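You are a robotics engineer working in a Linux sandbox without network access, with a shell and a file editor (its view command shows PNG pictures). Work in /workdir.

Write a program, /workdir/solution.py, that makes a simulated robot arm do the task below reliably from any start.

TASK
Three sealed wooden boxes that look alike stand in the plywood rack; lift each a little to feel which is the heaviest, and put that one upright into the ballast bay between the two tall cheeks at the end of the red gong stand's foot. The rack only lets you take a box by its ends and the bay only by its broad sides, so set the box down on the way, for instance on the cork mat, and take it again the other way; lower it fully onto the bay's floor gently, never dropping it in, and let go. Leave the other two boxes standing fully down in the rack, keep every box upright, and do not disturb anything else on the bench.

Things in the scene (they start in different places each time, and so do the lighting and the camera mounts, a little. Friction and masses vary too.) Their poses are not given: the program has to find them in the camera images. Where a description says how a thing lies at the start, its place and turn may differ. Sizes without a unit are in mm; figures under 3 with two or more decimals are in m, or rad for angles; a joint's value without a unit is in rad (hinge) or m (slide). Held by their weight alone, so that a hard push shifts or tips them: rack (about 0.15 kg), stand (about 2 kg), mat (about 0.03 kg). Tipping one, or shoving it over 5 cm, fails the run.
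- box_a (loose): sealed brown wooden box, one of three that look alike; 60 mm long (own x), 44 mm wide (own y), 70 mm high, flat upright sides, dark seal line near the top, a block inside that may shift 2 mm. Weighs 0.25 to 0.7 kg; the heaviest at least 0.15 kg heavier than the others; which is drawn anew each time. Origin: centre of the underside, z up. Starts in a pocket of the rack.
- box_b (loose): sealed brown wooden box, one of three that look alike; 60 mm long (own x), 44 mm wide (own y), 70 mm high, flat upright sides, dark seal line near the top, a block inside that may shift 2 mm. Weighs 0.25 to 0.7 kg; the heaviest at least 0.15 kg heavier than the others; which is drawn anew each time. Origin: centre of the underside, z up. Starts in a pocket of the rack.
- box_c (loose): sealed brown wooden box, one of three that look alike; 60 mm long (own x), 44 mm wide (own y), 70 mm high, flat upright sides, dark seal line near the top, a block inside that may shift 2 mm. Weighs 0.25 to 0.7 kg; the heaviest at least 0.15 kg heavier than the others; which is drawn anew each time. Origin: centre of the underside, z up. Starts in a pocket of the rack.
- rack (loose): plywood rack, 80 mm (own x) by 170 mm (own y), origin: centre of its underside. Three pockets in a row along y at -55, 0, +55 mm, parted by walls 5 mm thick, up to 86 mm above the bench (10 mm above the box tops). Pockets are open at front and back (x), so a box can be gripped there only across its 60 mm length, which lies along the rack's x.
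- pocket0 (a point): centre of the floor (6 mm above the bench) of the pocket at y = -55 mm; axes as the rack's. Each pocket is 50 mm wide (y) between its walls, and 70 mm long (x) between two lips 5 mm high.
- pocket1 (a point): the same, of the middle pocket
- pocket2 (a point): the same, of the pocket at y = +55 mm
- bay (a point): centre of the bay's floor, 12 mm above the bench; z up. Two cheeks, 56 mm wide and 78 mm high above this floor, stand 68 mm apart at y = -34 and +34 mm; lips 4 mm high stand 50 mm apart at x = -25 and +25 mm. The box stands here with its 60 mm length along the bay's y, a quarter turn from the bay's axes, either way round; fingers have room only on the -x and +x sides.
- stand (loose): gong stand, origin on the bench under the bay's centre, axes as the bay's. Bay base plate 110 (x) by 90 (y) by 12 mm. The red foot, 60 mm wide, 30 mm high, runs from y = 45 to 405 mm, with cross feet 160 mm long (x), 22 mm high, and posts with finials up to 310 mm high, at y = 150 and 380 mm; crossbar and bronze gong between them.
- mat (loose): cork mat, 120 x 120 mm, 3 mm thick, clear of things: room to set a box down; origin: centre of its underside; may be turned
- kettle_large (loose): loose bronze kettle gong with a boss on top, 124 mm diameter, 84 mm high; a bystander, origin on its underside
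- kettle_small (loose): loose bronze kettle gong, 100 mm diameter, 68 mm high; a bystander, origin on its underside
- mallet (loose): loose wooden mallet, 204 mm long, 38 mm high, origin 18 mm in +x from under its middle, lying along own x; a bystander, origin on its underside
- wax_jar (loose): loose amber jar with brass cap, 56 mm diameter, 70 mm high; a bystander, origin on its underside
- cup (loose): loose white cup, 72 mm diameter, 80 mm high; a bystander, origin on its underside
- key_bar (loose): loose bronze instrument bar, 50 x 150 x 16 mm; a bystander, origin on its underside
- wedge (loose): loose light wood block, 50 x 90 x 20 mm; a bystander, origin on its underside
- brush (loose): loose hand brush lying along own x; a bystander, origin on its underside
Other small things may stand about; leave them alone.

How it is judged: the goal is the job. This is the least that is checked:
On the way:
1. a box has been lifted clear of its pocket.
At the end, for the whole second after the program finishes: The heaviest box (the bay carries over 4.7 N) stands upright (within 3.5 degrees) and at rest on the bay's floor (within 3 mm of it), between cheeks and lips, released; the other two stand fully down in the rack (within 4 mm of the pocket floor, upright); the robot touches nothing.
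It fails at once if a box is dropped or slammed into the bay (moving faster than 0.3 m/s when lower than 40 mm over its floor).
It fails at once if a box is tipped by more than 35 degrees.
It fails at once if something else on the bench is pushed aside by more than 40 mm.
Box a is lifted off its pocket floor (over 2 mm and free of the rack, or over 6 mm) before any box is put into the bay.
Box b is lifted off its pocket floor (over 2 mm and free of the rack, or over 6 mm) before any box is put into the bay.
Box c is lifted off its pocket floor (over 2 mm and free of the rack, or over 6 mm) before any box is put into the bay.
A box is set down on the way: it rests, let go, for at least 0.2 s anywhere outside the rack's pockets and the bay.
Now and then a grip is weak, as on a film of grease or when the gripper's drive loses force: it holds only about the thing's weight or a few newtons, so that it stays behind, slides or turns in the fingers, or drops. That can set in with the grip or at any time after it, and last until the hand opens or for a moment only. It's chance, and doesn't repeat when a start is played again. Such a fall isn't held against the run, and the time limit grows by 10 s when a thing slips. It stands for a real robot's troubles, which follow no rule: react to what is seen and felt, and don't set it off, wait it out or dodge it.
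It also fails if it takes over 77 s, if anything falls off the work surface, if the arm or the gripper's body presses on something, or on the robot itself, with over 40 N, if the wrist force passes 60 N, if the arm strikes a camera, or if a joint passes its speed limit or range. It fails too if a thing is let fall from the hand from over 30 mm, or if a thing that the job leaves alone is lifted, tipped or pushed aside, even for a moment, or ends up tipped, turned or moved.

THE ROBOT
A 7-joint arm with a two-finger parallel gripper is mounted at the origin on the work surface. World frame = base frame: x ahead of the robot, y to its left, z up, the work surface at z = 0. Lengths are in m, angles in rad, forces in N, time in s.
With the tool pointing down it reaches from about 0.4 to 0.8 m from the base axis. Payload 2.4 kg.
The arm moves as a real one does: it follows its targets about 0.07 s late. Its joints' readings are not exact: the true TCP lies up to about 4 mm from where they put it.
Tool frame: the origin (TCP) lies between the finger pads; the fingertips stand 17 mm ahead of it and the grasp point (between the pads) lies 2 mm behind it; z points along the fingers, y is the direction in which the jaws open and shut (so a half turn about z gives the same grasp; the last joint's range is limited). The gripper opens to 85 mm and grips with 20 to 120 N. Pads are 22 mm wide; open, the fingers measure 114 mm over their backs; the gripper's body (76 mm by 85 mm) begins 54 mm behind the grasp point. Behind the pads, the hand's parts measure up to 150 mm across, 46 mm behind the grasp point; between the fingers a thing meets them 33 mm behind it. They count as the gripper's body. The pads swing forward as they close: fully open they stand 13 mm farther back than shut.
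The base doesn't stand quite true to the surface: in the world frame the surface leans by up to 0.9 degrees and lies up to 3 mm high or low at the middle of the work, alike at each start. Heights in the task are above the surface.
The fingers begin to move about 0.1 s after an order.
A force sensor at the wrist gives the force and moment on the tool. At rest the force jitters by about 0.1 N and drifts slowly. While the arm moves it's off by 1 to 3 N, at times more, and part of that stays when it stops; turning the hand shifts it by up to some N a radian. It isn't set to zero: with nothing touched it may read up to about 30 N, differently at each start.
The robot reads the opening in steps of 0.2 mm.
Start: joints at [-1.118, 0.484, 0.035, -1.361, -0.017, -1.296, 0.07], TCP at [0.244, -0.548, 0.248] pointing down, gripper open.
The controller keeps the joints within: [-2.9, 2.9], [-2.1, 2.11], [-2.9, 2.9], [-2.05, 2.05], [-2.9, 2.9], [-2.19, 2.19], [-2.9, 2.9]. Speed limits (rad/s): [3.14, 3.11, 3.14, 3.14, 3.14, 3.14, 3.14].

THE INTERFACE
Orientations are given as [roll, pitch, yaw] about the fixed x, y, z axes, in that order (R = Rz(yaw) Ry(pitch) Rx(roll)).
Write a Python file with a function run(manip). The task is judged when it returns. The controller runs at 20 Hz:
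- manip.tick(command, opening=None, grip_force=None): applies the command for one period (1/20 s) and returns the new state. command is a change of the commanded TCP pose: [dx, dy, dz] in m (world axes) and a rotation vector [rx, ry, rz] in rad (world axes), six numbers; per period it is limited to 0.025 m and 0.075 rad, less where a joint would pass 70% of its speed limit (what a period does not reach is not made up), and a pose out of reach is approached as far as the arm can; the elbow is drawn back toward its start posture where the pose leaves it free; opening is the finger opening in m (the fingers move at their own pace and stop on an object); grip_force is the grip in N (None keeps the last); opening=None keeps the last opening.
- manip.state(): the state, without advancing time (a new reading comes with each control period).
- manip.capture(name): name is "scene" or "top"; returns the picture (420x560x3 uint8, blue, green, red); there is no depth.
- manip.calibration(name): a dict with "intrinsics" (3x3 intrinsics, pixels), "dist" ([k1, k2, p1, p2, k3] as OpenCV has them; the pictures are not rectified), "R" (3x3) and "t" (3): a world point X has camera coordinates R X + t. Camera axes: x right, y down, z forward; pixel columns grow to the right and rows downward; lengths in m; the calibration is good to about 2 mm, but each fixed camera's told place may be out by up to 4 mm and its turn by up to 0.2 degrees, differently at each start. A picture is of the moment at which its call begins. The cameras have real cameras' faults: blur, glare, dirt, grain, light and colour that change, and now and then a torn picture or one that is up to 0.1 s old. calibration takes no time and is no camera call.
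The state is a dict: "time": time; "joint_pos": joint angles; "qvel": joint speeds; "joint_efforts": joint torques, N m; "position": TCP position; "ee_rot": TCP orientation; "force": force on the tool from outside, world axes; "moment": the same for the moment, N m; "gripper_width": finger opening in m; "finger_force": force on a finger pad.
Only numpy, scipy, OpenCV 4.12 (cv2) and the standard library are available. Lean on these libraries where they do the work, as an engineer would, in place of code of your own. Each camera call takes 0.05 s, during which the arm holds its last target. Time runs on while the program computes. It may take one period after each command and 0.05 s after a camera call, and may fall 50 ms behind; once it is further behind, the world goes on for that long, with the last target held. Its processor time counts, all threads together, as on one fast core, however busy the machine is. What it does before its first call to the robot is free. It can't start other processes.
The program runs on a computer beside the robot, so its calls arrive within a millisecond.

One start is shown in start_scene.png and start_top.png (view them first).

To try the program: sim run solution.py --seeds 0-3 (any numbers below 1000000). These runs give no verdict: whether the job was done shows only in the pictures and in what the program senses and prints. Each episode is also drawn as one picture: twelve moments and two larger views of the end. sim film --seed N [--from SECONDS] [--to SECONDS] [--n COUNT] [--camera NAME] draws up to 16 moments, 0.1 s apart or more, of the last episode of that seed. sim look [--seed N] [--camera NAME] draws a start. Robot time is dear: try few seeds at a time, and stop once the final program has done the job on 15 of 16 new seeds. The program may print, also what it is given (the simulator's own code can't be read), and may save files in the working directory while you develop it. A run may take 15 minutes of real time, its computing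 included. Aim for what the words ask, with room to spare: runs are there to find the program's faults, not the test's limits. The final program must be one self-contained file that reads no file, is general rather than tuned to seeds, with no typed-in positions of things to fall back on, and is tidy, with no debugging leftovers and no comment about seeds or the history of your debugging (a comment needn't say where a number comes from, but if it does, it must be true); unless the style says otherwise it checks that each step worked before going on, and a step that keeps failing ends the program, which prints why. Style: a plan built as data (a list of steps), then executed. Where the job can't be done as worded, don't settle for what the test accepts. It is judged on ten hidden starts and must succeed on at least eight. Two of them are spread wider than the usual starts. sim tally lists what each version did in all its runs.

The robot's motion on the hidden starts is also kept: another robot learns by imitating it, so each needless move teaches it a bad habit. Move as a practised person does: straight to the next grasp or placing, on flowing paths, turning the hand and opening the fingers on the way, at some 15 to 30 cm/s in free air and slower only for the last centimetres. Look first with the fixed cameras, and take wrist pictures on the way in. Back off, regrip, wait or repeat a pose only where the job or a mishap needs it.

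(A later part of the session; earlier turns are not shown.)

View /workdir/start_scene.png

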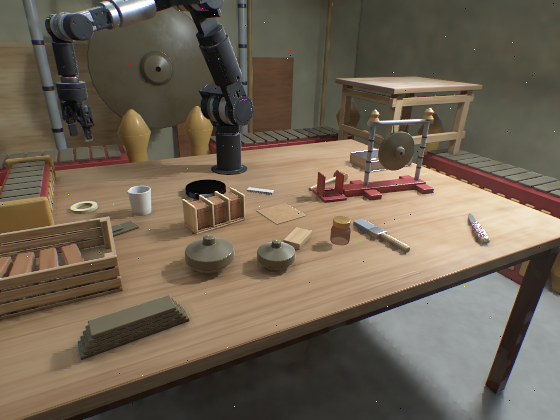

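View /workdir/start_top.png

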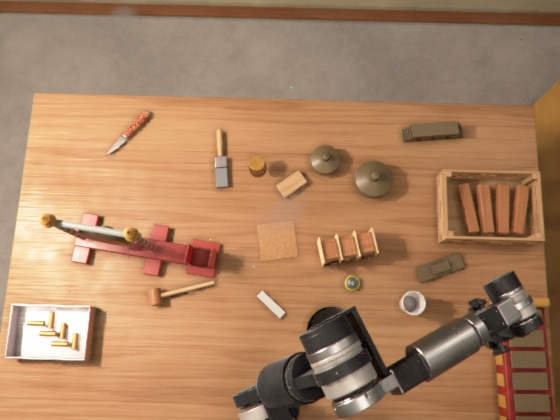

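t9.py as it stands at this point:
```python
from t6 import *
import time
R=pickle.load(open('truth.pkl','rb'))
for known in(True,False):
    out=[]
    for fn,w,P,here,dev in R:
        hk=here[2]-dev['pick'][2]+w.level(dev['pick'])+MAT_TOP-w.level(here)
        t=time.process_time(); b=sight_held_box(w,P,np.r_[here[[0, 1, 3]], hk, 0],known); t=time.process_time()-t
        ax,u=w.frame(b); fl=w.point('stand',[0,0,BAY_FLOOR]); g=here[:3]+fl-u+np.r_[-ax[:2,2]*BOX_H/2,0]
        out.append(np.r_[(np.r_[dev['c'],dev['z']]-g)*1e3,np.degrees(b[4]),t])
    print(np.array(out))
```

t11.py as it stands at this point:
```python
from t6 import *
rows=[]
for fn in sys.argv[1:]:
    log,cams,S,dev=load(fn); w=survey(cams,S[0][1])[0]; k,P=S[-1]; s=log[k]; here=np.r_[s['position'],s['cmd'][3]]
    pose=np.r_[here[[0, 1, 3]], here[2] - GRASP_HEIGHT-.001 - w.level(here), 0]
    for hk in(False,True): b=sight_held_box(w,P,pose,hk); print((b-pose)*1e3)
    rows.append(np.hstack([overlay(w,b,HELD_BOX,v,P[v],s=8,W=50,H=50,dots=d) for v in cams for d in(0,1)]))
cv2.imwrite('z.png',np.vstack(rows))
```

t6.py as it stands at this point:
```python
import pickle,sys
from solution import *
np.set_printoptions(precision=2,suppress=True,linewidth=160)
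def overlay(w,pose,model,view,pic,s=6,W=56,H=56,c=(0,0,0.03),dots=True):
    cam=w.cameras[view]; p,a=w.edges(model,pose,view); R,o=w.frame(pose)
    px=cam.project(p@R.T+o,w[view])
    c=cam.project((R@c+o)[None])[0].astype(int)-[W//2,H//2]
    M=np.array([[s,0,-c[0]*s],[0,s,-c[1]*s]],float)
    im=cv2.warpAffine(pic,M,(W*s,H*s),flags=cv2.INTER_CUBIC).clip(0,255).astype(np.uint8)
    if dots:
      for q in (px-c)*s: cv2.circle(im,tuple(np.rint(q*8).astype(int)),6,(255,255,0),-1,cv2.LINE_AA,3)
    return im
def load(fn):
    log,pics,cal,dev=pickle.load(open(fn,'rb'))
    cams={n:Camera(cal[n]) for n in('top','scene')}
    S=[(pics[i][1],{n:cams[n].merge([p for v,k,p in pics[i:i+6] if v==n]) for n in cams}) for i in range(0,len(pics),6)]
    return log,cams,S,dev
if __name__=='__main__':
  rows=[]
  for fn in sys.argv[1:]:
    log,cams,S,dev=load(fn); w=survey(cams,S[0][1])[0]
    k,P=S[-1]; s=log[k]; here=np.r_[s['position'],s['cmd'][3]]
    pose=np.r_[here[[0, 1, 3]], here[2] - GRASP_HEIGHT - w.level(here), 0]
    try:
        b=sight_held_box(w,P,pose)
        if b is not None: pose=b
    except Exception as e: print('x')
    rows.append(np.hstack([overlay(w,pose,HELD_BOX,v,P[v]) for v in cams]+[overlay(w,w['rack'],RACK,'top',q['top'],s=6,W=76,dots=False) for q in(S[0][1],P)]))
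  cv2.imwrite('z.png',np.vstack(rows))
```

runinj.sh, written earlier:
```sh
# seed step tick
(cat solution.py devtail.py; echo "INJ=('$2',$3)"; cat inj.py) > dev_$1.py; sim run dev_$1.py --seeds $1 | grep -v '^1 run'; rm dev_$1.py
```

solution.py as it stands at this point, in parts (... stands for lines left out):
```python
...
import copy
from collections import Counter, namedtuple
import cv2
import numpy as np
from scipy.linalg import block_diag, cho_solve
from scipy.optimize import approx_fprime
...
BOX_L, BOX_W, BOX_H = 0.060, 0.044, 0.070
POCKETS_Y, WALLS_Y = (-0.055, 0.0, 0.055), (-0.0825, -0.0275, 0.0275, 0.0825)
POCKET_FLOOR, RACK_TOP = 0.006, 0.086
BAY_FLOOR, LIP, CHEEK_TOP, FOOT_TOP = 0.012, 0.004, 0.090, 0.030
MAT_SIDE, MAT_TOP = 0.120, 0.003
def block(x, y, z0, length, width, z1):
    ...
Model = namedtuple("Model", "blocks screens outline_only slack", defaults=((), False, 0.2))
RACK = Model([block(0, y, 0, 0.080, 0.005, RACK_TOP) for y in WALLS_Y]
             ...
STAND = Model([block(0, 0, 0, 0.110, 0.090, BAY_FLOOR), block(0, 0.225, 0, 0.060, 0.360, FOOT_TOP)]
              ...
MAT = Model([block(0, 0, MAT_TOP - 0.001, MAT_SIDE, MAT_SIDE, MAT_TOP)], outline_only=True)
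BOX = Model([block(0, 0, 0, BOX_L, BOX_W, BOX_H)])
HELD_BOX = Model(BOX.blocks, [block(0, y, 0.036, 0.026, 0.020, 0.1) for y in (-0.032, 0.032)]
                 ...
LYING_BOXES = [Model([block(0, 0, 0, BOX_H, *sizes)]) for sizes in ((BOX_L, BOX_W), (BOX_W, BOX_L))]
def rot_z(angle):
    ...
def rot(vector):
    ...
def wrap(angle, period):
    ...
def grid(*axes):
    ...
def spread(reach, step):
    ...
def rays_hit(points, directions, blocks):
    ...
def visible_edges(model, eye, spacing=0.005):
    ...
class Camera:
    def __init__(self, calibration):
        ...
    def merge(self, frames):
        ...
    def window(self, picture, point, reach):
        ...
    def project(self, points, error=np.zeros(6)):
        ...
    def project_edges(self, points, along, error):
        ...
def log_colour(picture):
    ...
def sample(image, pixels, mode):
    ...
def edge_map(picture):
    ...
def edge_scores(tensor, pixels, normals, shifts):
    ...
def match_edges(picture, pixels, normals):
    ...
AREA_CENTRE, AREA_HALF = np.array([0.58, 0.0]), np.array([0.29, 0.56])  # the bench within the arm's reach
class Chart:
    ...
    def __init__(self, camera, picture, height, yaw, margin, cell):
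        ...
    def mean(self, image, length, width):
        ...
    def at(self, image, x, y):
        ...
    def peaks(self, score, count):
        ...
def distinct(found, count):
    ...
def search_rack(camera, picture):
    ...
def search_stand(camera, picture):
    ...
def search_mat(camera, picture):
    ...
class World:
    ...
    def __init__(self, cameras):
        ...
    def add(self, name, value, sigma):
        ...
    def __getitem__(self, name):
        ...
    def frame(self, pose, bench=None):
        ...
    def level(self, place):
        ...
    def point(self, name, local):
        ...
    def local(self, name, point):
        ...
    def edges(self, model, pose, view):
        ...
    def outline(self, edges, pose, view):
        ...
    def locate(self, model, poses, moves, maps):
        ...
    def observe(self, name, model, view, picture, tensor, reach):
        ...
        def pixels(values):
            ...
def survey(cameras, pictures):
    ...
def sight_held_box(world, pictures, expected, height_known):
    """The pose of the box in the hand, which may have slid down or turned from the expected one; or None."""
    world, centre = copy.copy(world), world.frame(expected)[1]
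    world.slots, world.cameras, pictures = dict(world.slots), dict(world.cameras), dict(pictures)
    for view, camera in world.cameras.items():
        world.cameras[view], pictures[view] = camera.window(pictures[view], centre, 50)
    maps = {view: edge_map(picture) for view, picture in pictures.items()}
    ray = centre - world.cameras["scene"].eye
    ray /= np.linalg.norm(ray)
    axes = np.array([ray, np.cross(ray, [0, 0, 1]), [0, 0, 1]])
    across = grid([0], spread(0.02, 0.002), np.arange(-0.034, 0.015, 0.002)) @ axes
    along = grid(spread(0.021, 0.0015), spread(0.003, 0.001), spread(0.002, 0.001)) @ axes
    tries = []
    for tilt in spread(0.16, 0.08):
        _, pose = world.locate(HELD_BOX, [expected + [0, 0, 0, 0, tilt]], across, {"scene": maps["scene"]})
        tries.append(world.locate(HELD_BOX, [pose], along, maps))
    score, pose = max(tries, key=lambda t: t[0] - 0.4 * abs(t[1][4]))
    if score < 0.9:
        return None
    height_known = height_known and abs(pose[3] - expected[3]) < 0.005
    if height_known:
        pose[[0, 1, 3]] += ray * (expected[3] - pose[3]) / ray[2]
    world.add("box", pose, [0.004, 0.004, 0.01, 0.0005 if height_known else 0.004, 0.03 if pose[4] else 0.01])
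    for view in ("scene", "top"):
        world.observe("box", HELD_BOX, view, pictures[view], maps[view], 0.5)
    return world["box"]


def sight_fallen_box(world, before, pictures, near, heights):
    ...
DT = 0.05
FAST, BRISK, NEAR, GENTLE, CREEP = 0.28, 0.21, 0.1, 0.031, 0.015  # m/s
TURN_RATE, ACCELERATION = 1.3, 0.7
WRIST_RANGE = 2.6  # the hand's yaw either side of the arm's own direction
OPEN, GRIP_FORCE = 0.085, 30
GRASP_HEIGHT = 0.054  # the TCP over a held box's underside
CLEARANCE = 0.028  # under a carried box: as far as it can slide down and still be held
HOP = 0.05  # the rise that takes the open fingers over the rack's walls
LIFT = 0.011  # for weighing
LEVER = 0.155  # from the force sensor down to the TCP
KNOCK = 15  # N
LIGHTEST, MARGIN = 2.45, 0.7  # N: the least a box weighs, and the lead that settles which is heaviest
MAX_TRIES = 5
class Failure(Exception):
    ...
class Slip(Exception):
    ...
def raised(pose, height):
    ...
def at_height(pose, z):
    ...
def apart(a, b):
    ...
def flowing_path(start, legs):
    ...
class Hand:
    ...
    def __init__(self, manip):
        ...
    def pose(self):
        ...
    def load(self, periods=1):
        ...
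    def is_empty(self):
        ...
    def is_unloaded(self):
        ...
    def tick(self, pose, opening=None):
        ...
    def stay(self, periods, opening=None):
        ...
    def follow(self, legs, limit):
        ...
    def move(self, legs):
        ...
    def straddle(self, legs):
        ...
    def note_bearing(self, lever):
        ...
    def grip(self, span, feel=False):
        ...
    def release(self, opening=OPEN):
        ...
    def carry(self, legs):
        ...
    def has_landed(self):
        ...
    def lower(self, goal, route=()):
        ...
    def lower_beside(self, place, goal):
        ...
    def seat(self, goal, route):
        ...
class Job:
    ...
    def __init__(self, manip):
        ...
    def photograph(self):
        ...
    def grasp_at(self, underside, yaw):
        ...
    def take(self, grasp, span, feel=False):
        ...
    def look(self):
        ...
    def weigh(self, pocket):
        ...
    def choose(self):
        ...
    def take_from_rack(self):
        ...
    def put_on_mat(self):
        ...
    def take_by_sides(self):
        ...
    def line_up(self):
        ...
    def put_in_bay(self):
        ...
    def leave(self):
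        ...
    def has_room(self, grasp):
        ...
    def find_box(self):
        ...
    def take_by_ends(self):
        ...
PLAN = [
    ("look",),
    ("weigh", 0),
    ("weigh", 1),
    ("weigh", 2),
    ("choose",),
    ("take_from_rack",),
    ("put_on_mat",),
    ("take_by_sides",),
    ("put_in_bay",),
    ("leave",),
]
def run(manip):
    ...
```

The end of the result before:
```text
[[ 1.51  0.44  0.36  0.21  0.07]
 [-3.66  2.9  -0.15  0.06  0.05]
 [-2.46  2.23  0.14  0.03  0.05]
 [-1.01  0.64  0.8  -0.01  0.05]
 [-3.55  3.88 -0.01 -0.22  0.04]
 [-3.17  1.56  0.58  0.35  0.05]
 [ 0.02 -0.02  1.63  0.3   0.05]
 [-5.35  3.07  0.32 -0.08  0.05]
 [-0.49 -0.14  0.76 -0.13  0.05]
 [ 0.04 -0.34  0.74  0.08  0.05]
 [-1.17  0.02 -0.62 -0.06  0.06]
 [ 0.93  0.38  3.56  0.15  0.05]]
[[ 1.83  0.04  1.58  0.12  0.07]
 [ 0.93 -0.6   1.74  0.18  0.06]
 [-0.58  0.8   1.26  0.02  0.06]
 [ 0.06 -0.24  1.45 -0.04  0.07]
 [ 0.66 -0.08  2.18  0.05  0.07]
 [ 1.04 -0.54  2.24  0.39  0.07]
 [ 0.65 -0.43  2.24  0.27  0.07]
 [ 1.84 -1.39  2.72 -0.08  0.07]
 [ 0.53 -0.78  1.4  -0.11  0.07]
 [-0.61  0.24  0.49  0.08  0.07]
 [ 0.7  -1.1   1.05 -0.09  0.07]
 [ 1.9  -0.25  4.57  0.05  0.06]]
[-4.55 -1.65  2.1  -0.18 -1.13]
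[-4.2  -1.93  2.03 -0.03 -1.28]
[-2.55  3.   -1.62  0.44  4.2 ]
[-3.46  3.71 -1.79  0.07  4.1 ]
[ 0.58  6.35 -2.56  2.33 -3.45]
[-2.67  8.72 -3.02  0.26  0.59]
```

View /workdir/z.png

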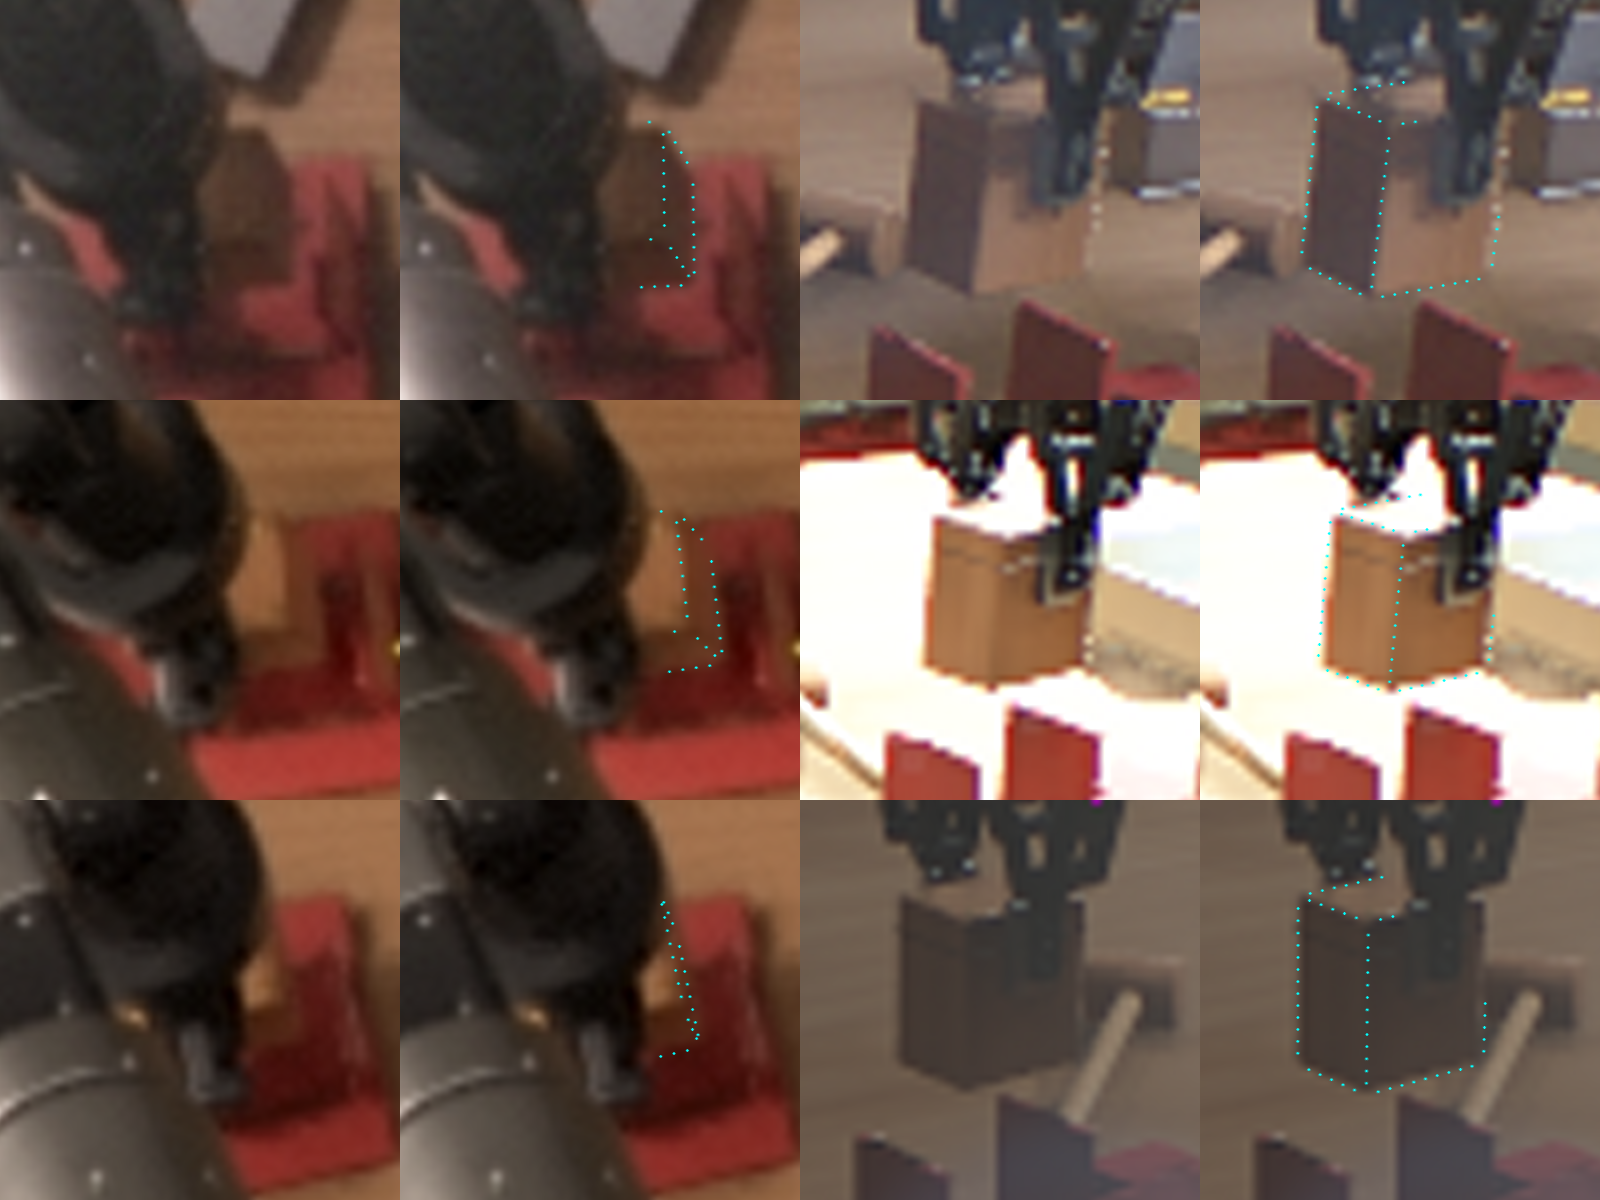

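```bash
cd /workdir; python3 - <<'E'
s=open('solution.py').read()
a="        pose[[0, 1, 3]] += ray * (expected[3] - pose[3]) / ray[2]\n"
assert a in s
s=s.replace(a,"        pose[3] = expected[3]\n")
open('solution.py','w').write(s)
E
python3 t9.py | head -12; python3 t11.py logs/218424774.pkl logs/218419159.pkl logs/218179733.pkl; grep -n "print(" solution.py; sed -n '/^def sight_held/,/^# -* motion/p' solution.py; sim run solution.py --seeds 1000-1007
```

```text
[[ 1.83  0.22  0.36  0.23  0.05]
 [ 0.92 -0.32  0.23  0.25  0.04]
 [-0.62  0.98  0.18  0.06  0.04]
 [-0.   -0.13  0.8  -0.    0.04]
 [-0.03  1.08  0.25 -0.19  0.04]
 [ 0.68 -0.16  0.79  0.47  0.05]
 [ 0.61 -0.37  1.64  0.3   0.04]
 [ 1.61 -0.93  0.85 -0.13  0.04]
 [ 0.56 -0.76  0.76 -0.11  0.04]
 [-0.58  0.18  0.75  0.07  0.05]
 [-0.12 -0.73 -0.59 -0.03  0.05]
 [ 1.78 -0.13  3.57  0.14  0.05]]
[-4.55 -1.65  2.1  -0.18 -1.13]
[-4.55 -1.67  2.06 -0.03 -1.21]
[-2.55  3.   -1.62  0.44  4.2 ]
[-2.52  3.03 -1.6   0.07  4.53]
[ 0.58  6.35 -2.56  2.33 -3.45]
[-0.53  7.39 -2.94  0.34  3.33]
712:            print(f"the {missing} is not found in the pictures")
746:        print("weights along the rack (N):", [round(float(w), 2) for _, w in sorted(self.weights.items())])
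792:            print("the held box is not made out in the pictures; it goes in by feel")
823:        print(f"touch-down in the bay {1000 * (hand.pose[2] - goal[2]):+.1f} mm from the floor's expected height")
892:            print(f"stopped at {step}: {reason}")
895:            print(f"{step} has not worked out at {job.hand.state['time']:.1f} s; next: {remedy}")
897:    print("the heaviest box stands in the bay")
def sight_held_box(world, pictures, expected, height_known):
    """The pose of the box in the hand, which may have slid down or turned from the expected one; or None."""
    world, centre = copy.copy(world), world.frame(expected)[1]
    world.slots, world.cameras, pictures = dict(world.slots), dict(world.cameras), dict(pictures)
    for view, camera in world.cameras.items():
        world.cameras[view], pictures[view] = camera.window(pictures[view], centre, 50)
    maps = {view: edge_map(picture) for view, picture in pictures.items()}
    ray = centre - world.cameras["scene"].eye
    ray /= np.linalg.norm(ray)
    axes = np.array([ray, np.cross(ray, [0, 0, 1]), [0, 0, 1]])
    across = grid([0], spread(0.02, 0.002), np.arange(-0.034, 0.015, 0.002)) @ axes
    along = grid(spread(0.021, 0.0015), spread(0.003, 0.001), spread(0.002, 0.001)) @ axes
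    tries = []
    for tilt in spread(0.16, 0.08):
        _, pose = world.locate(HELD_BOX, [expected + [0, 0, 0, 0, tilt]], across, {"scene": maps["scene"]})
        tries.append(world.locate(HELD_BOX, [pose], along, maps))
    score, pose = max(tries, key=lambda t: t[0] - 0.4 * abs(t[1][4]))
    if score < 0.9:
        return None
    height_known = height_known and abs(pose[3] - expected[3]) < 0.005
    if height_known:
        pose[3] = expected[3]
    world.add("box", pose, [0.004, 0.004, 0.01, 0.0005 if height_known else 0.004, 0.03 if pose[4] else 0.01])
    for view in ("scene", "top"):
        world.observe("box", HELD_BOX, view, pictures[view], maps[view], 0.5)
    return world["box"]


def sight_fallen_box(world, before, pictures, near, heights):
    """The pose of a box newly seen near a place, at one of the heights (or None), and whether it is upright."""
    maps = {}
    for view, picture in pictures.items():
        change = log_colour(picture) - log_colour(before[view])
        change = np.linalg.norm(cv2.GaussianBlur(change - np.median(change[::4, ::4], (0, 1)), (0, 0), 0.7), axis=2)
        maps[view] = edge_map(picture) * (cv2.dilate(np.minimum(change / 0.15, 1), None) ** 4)[..., None]
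    fits = []
    for model in (BOX, *LYING_BOXES):
        poses = grid([near[0]], [near[1]], np.radians(np.arange(-90, 90, 15)), heights, [0])
        _, pose = world.locate(model, poses, grid(spread(0.13, 0.004), spread(0.13, 0.004), [0]), maps)
        poses = pose + grid([0], [0], np.radians(spread(10, 2)), [0], [0])
        fits.append(world.locate(model, poses, grid(*[spread(0.0045, 0.0015)] * 3), maps))
    best, pose = max(fits, key=lambda fit: fit[0])
    if best < 0.9:
        return None, False
    return (fits[0][1], True) if fits[0][0] > best - 0.03 else (pose, False)


# ---------------------------------------------------------------- motion
seed 1000: ran (28.3 s, 1.8 s of it while the program computed)
  peaks (forces smoothed over 0.04 s; joint_speed as a share of its limit): {'wrist_N': 13.76, 'joint_speed': 0.37}
  printed:
    weights along the rack (N): [6.1, 4.21, 3.87]
    touch-down in the bay +1.1 mm from the floor's expected height
    the heaviest box stands in the bay
seed 1001: ran (28.18 s, 1.73 s of it while the program computed)
  peaks (forces smoothed over 0.04 s; joint_speed as a share of its limit): {'wrist_N': 11.16, 'joint_speed': 0.37}
  printed:
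    weights along the rack (N): [3.37, 5.83, 3.44]
    touch-down in the bay +1.1 mm from the floor's expected height
    the heaviest box stands in the bay
seed 1002: ran (24.54 s, 1.79 s of it while the program computed)
  peaks (forces smoothed over 0.04 s; joint_speed as a share of its limit): {'wrist_N': 16.84, 'joint_speed': 0.38}
  printed:
    weights along the rack (N): [3.89, 3.3, 6.75]
    touch-down in the bay +0.8 mm from the floor's expected height
    the heaviest box stands in the bay
seed 1003: ran (27.79 s, 1.44 s of it while the program computed)
  peaks (forces smoothed over 0.04 s; joint_speed as a share of its limit): {'wrist_N': 11.92, 'joint_speed': 0.37}
  printed:
    weights along the rack (N): [6.29, 3.63, 3.22]
    touch-down in the bay +0.3 mm from the floor's expected height
    the heaviest box stands in the bay
seed 1004: ran (27.23 s, 0.83 s of it while the program computed)
  peaks (forces smoothed over 0.04 s; joint_speed as a share of its limit): {'wrist_N': 13.42, 'joint_speed': 0.36}
  printed:
    weights along the rack (N): [6.45, 3.23, 3.89]
    touch-down in the bay +1.7 mm from the floor's expected height
    the heaviest box stands in the bay
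seed 1005: ran (27.41 s, 1.56 s of it while the program computed)
  peaks (forces smoothed over 0.04 s; joint_speed as a share of its limit): {'wrist_N': 16.63, 'joint_speed': 0.36}
  printed:
    weights along the rack (N): [3.68, 6.13, 3.82]
    touch-down in the bay +0.9 mm from the floor's expected height
    the heaviest box stands in the bay
seed 1006: ran (27.68 s, 1.38 s of it while the program computed)
  peaks (forces smoothed over 0.04 s; joint_speed as a share of its limit): {'wrist_N': 10.46, 'joint_speed': 0.37}
  printed:
    weights along the rack (N): [3.65, 5.94, 3.81]
    touch-down in the bay +1.1 mm from the floor's expected height
    the heaviest box stands in the bay
seed 1007: ran (27.47 s, 1.27 s of it while the program computed)
  peaks (forces smoothed over 0.04 s; joint_speed as a share of its limit): {'wrist_N': 17.7, 'joint_speed': 0.36}
  printed:
    weights along the rack (N): [6.39, 3.8, 3.88]
    touch-down in the bay +0.6 mm from the floor's expected height
    the heaviest box stands in the bay
seed 1000 drawn, picture: /workdir/pics/film_98_1000.png
seed 1001 drawn, picture: /workdir/pics/film_98_1001.png
seed 1002 drawn, picture: /workdir/pics/film_98_1002.png
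seed 1003 drawn, picture: /workdir/pics/film_98_1003.png
seed 1004 drawn, picture: /workdir/pics/film_98_1004.png
seed 1005 drawn, picture: /workdir/pics/film_98_1005.png
seed 1006 drawn, picture: /workdir/pics/film_98_1006.png
seed 1007 drawn, picture: /workdir/pics/film_98_1007.png
8 run
```

```bash
cd /workdir; sim run solution.py --seeds 1008-1015 | grep -v drawn; python3 - <<'E'
import cv2,glob,numpy as np
for k in(0,1):
    ims=[]
    for s in range(1000+8*k,1008+8*k):
        im=cv2.imread(sorted(glob.glob(f'pics/film_*_{s}.png'))[-1])[675:]
        a=np.hstack([im[110:340,110:470],im[130:360,780:1140]]); a=cv2.resize(a,None,fx=1.35,fy=1.35,interpolation=cv2.INTER_CUBIC)
        cv2.putText(a,str(s),(4,18),0,.6,(255,255,255),2); ims.append(a)
    cv2.imwrite(f'end{k}.png',np.vstack([np.hstack(ims[i:i+2]) for i in range(0,8,2)]))
E
```

View /workdir/end0.png

View /workdir/end1.png

```text
seed 1008: ran (27.22 s, 1.27 s of it while the program computed)
  peaks (forces smoothed over 0.04 s; joint_speed as a share of its limit): {'wrist_N': 18.79, 'joint_speed': 0.37}
  printed:
    weights along the rack (N): [6.43, 3.38, 3.11]
    touch-down in the bay +0.5 mm from the floor's expected height
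    the heaviest box stands in the bay
seed 1009: ran (24.55 s, 1.1 s of it while the program computed)
  peaks (forces smoothed over 0.04 s; joint_speed as a share of its limit): {'wrist_N': 8.39, 'joint_speed': 0.37}
  printed:
    weights along the rack (N): [3.22, 3.3, 5.91]
    touch-down in the bay +0.6 mm from the floor's expected height
    the heaviest box stands in the bay
seed 1010: ran (28.52 s, 0.97 s of it while the program computed)
  peaks (forces smoothed over 0.04 s; joint_speed as a share of its limit): {'wrist_N': 15.77, 'joint_speed': 0.37}
  printed:
    ('weigh', 2) has not worked out at 11.4 s; next: [('weigh', 2)]
    weights along the rack (N): [6.41, 3.58, 3.83]
    touch-down in the bay +0.6 mm from the floor's expected height
    the heaviest box stands in the bay
seed 1011: ran (24.16 s, 1.31 s of it while the program computed)
  peaks (forces smoothed over 0.04 s; joint_speed as a share of its limit): {'wrist_N': 19.44, 'joint_speed': 0.37}
  printed:
    weights along the rack (N): [3.52, 4.03, 6.23]
    touch-down in the bay +0.3 mm from the floor's expected height
    the heaviest box stands in the bay
seed 1012: ran (26.42 s, 1.07 s of it while the program computed)
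  peaks (forces smoothed over 0.04 s; joint_speed as a share of its limit): {'wrist_N': 23.19, 'joint_speed': 0.37}
  printed:
    ('weigh', 1) has not worked out at 9.2 s; next: [('weigh', 1)]
    weights along the rack (N): [3.4, 3.59, 6.06]
    touch-down in the bay +0.1 mm from the floor's expected height
    the heaviest box stands in the bay
seed 1013: ran (27.97 s, 1.17 s of it while the program computed)
  peaks (forces smoothed over 0.04 s; joint_speed as a share of its limit): {'wrist_N': 14.03, 'joint_speed': 0.4}
  printed:
    weights along the rack (N): [6.12, 3.5, 3.78]
    touch-down in the bay +0.5 mm from the floor's expected height
    the heaviest box stands in the bay
seed 1014: ran (27.22 s, 1.18 s of it while the program computed)
  peaks (forces smoothed over 0.04 s; joint_speed as a share of its limit): {'wrist_N': 17.23, 'joint_speed': 0.39}
  printed:
    weights along the rack (N): [3.18, 6.12, 3.29]
    touch-down in the bay +0.7 mm from the floor's expected height
    the heaviest box stands in the bay
seed 1015: ran (27.61 s, 1.16 s of it while the program computed)
  peaks (forces smoothed over 0.04 s; joint_speed as a share of its limit): {'wrist_N': 16.55, 'joint_speed': 0.38}
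  printed:
    weights along the rack (N): [6.49, 3.4, 3.35]
    touch-down in the bay +0.5 mm from the floor's expected height
    the heaviest box stands in the bay
8 run
```

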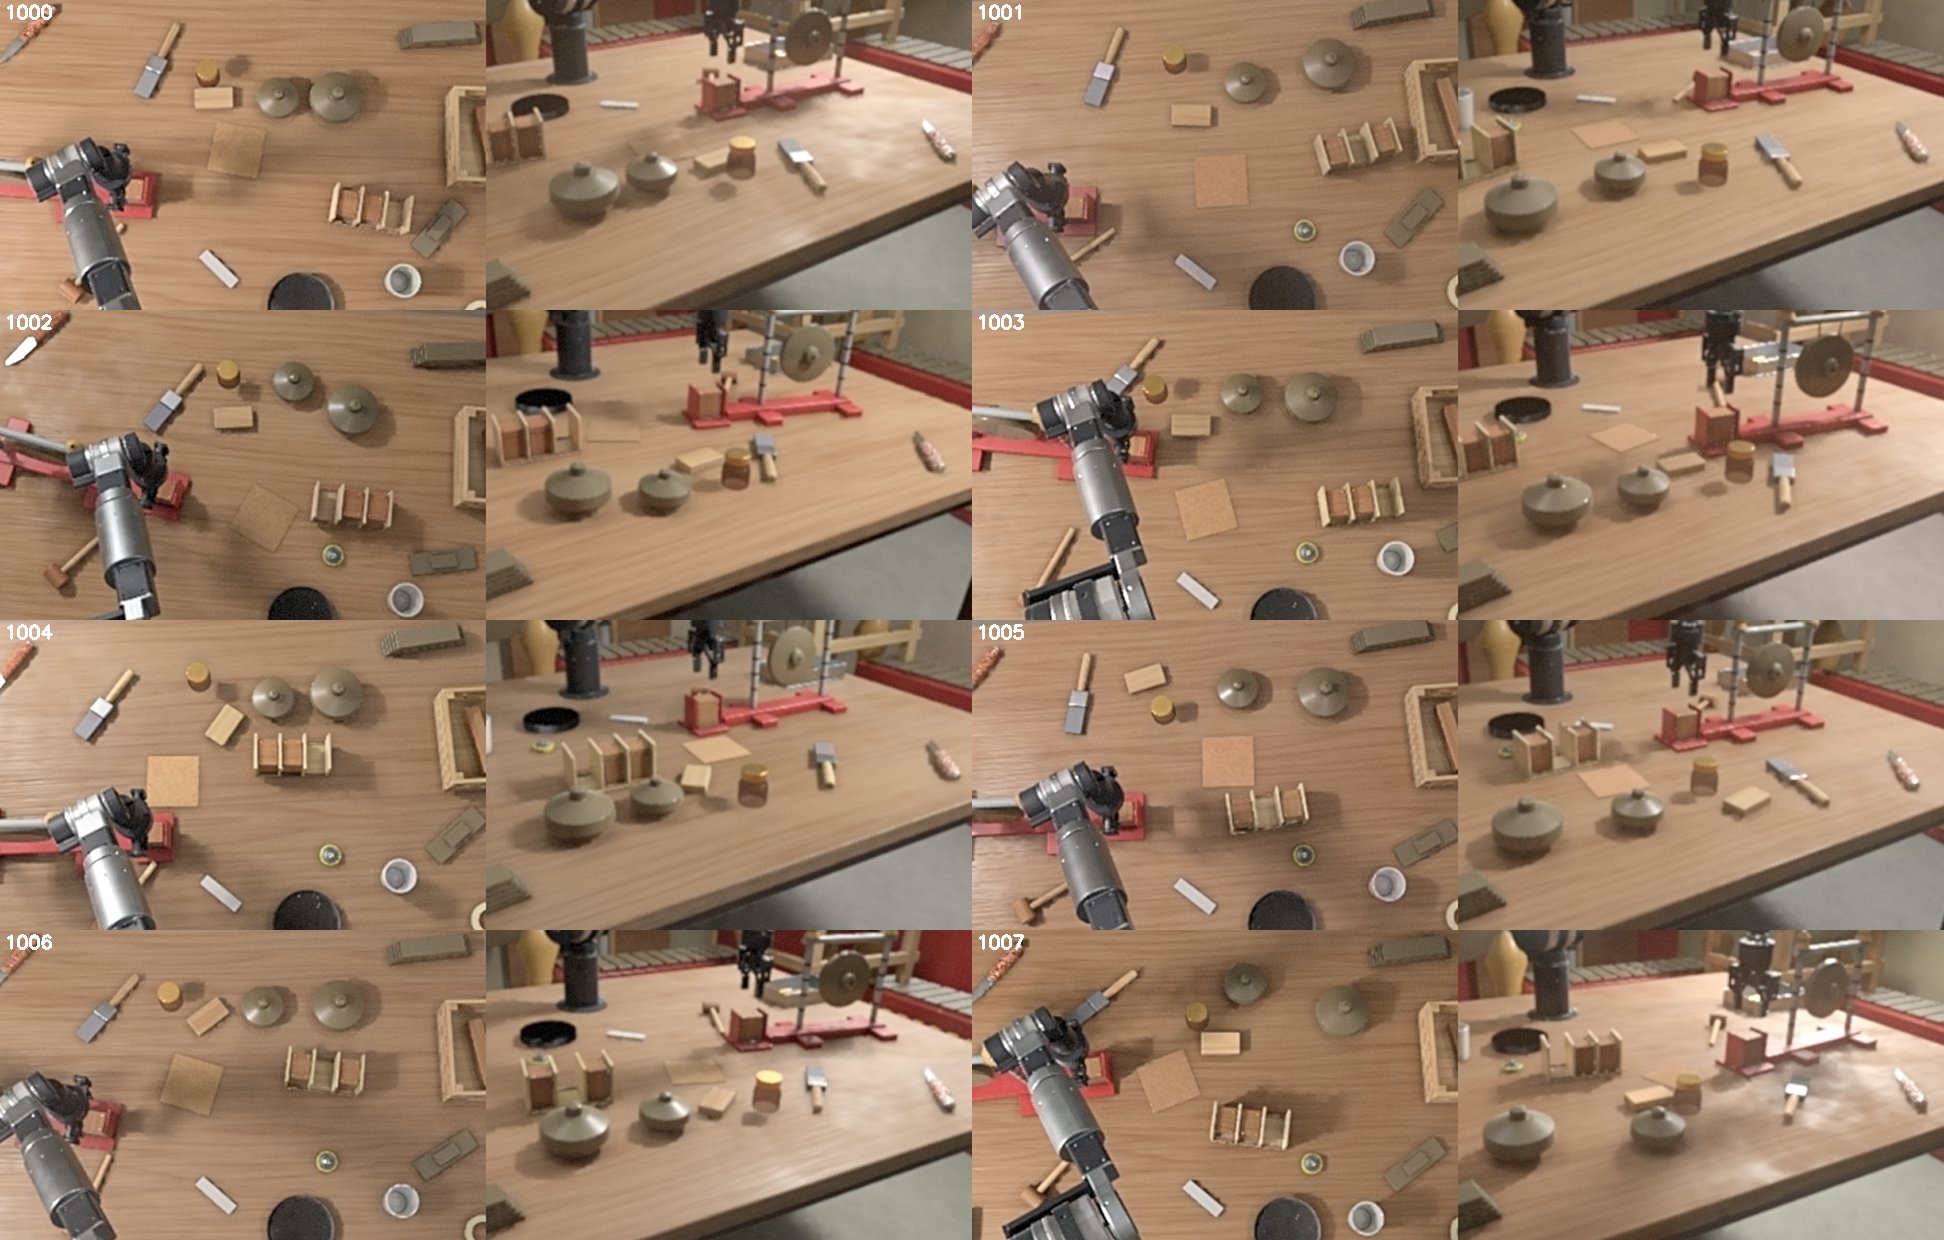

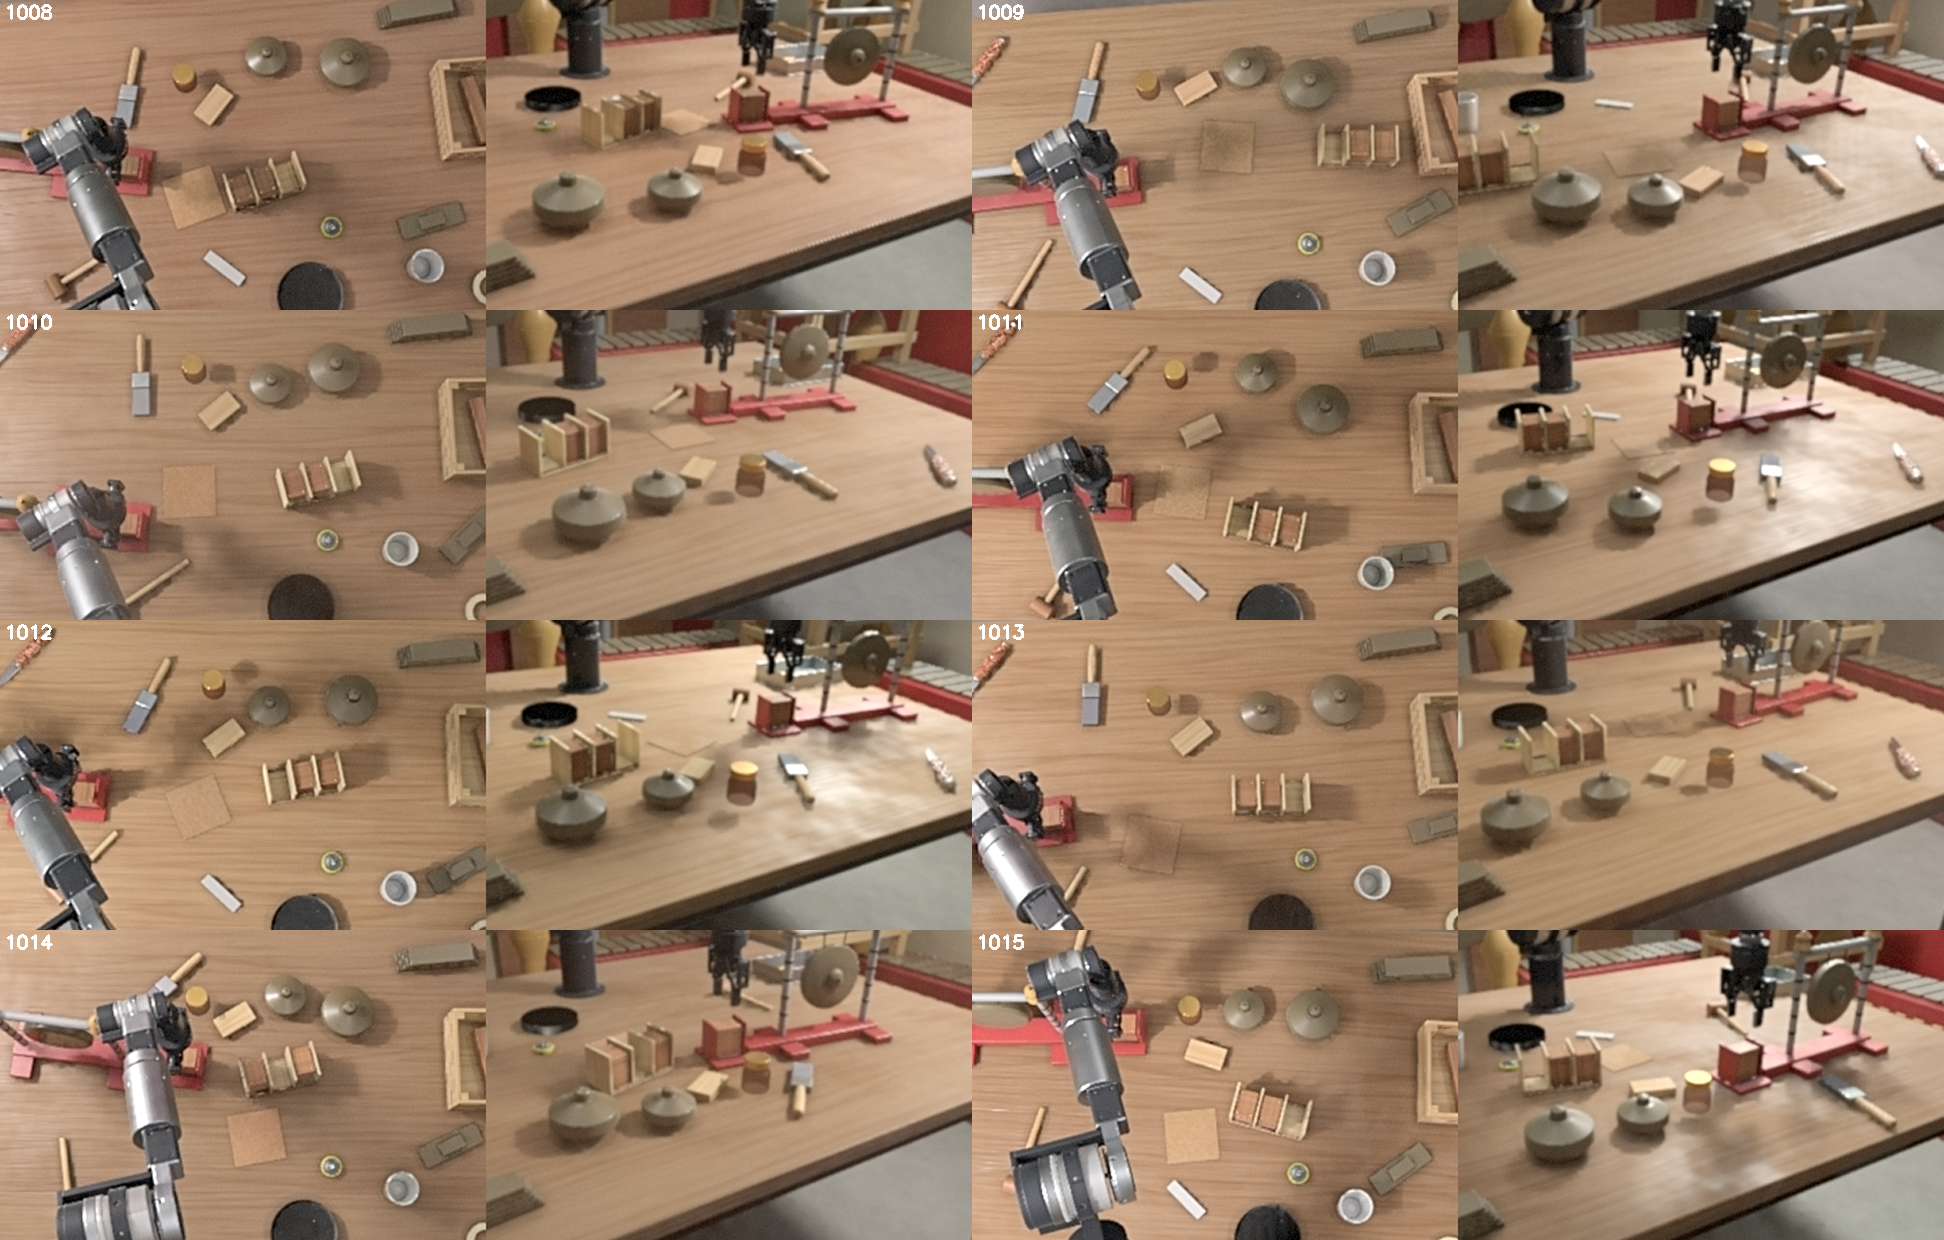

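```bash
cd /workdir; wc -l solution.py; grep -o '^ *def [a-z_]*' solution.py | sort | uniq -d; grep -n -i 'seed\|debug\|pickle\|open(' solution.py; for n in $(grep -oP '(?<=def )\w+' solution.py); do [ $(grep -c "\b$n\b" solution.py) -lt 2 ] && echo unused $n; done; awk 'length>120' solution.py; mkdir -p scratch; mv t*.py o*.txt dev*.py exp1* cap.* inj.py job.py mot.py vis.py probe.py pl.py mont.py z.p* m_*.png end?.png before.txt runinj.sh truth.pkl logs d2 data scratch/; ls; sim tally | tail -12
```

```text
897 solution.py
    def __init__
unused __getitem__
unused run
pics
scratch
solution.py
start_scene.png
start_top.png
version 11, dev.py: 5 runs, on seeds 110,118,127,138,143; peak wrist force 24 N, highest fall 2 mm, largest shift of a thing to be left alone 673 mm
version 12, dev_20.py: 1 runs, on seeds 20; peak wrist force 22 N, highest fall 2 mm, largest shift of a thing to be left alone 282 mm
version 13, dev_23.py: 1 runs, on seeds 23; peak wrist force 18 N, highest fall 13 mm, largest shift of a thing to be left alone 380 mm
version 14, dev_22.py: 1 runs, on seeds 22; peak wrist force 28 N, highest fall 2 mm, largest shift of a thing to be left alone 612 mm
version 15, dev_21.py: 1 runs, on seeds 21; peak wrist force 15 N, highest fall 2 mm, largest shift of a thing to be left alone 327 mm
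version 16, dev_26.py: 1 runs, on seeds 26; peak wrist force 8 N, highest fall 84 mm, largest shift of a thing to be left alone 139 mm
version 17, dev_25.py: 1 runs, on seeds 25; peak wrist force 59 N, highest fall 34 mm, largest shift of a thing to be left alone 60 mm
version 18, dev_24.py: 1 runs, on seeds 24; peak wrist force 40 N, highest fall 18 mm, largest shift of a thing to be left alone 607 mm
version 19, dev_28.py: 1 runs, on seeds 28; peak wrist force 11 N, highest fall 16 mm, largest shift of a thing to be left alone 314 mm
version 20, dev_27.py: 1 runs, on seeds 27; peak wrist force 11 N, highest fall 46 mm, largest shift of a thing to be left alone 517 mm
version 21, dev_25.py: 1 runs, on seeds 25; peak wrist force 12 N, highest fall 31 mm, largest shift of a thing to be left alone 473 mm
version 22, solution.py as it stands: 16 runs, on seeds 1000-1015; peak wrist force 23 N, highest fall 2 mm, largest shift of a thing to be left alone 673 mm
```

```bash
cd /workdir; sim tally | head -14; cd scratch; cat > t12.py <<'E'
import sys; sys.path.insert(0,'..')
from t6 import *
ims=[]
for n,f in(('20',218160912),('21',218179733),('22',218173342),('23',218167163),('28',218416013),('27',218419159)):
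    log,cams,S,_=load(f'logs/{f}.pkl'); w=survey(cams,S[0][1])[0]
    print(n,[round(1e3*np.linalg.norm(w.point('rack',[0,y,0])-w.point('stand',[0,0,0]))) for y in POCKETS_Y])
    a,b=S[0][1]['top'],S[-1][1]['top']; ims.append(np.clip(128+200*(np.log(b+12)-np.log(a+12)-np.median(np.log(b+12)-np.log(a+12),(0,1))),0,255)[80:].astype(np.uint8))
cv2.imwrite('z.png',np.vstack([np.hstack(ims[:3]),np.hstack(ims[3:])]))
E
python3 t12.py
```

View /workdir/scratch/z.png

```text
versions 1-10: 75 runs
version 11, dev.py: 5 runs, on seeds 110,118,127,138,143; peak wrist force 24 N, highest fall 2 mm, largest shift of a thing to be left alone 673 mm
version 12, dev_20.py: 1 runs, on seeds 20; peak wrist force 22 N, highest fall 2 mm, largest shift of a thing to be left alone 282 mm
version 13, dev_23.py: 1 runs, on seeds 23; peak wrist force 18 N, highest fall 13 mm, largest shift of a thing to be left alone 380 mm
version 14, dev_22.py: 1 runs, on seeds 22; peak wrist force 28 N, highest fall 2 mm, largest shift of a thing to be left alone 612 mm
version 15, dev_21.py: 1 runs, on seeds 21; peak wrist force 15 N, highest fall 2 mm, largest shift of a thing to be left alone 327 mm
version 16, dev_26.py: 1 runs, on seeds 26; peak wrist force 8 N, highest fall 84 mm, largest shift of a thing to be left alone 139 mm
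version 17, dev_25.py: 1 runs, on seeds 25; peak wrist force 59 N, highest fall 34 mm, largest shift of a thing to be left alone 60 mm
version 18, dev_24.py: 1 runs, on seeds 24; peak wrist force 40 N, highest fall 18 mm, largest shift of a thing to be left alone 607 mm
version 19, dev_28.py: 1 runs, on seeds 28; peak wrist force 11 N, highest fall 16 mm, largest shift of a thing to be left alone 314 mm
version 20, dev_27.py: 1 runs, on seeds 27; peak wrist force 11 N, highest fall 46 mm, largest shift of a thing to be left alone 517 mm
version 21, dev_25.py: 1 runs, on seeds 25; peak wrist force 12 N, highest fall 31 mm, largest shift of a thing to be left alone 473 mm
version 22, solution.py as it stands: 16 runs, on seeds 1000-1015; peak wrist force 23 N, highest fall 2 mm, largest shift of a thing to be left alone 673 mm
20 [371, 316, 261]
21 [289, 243, 201]
22 [597, 543, 490]
23 [451, 399, 347]
28 [386, 334, 284]
27 [542, 488, 435]
```

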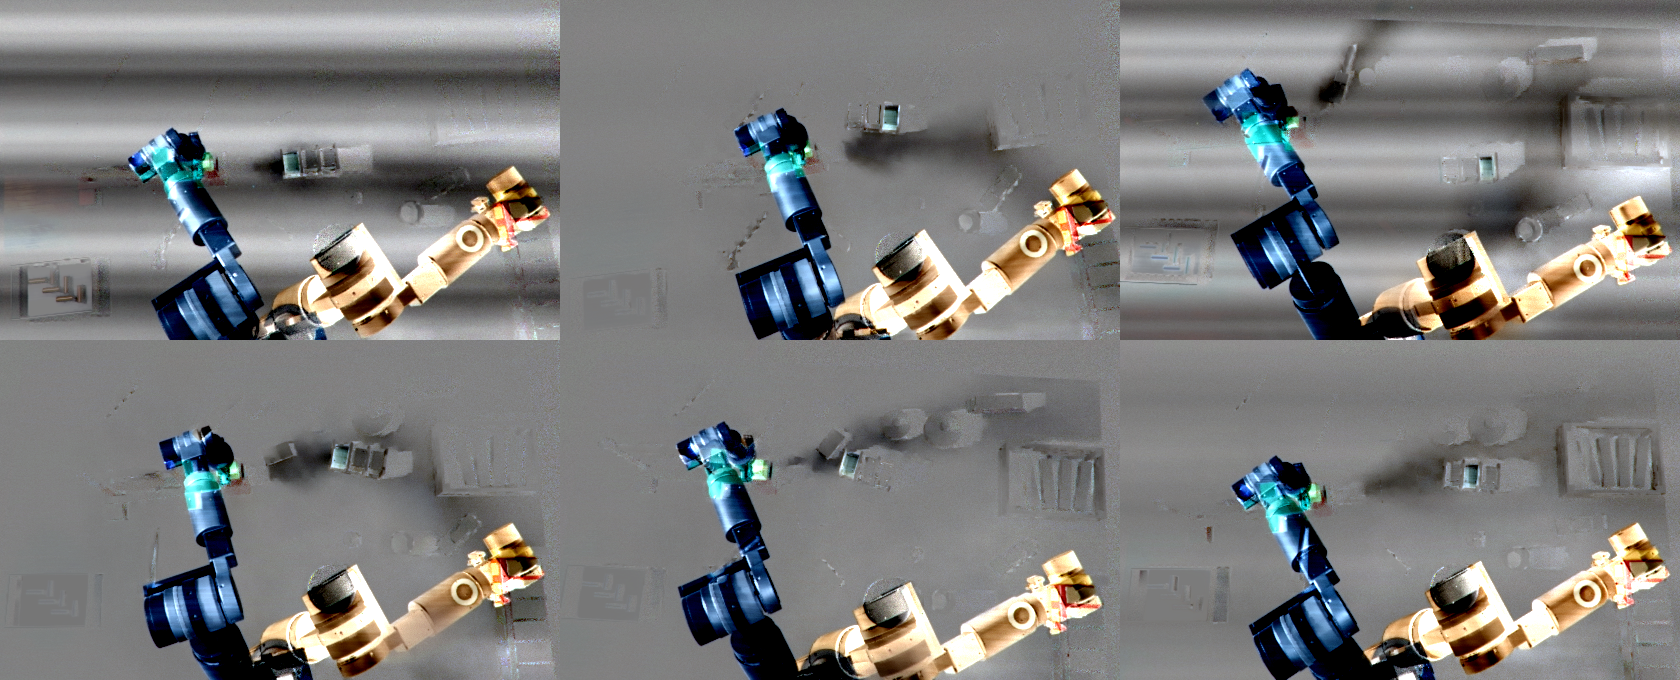

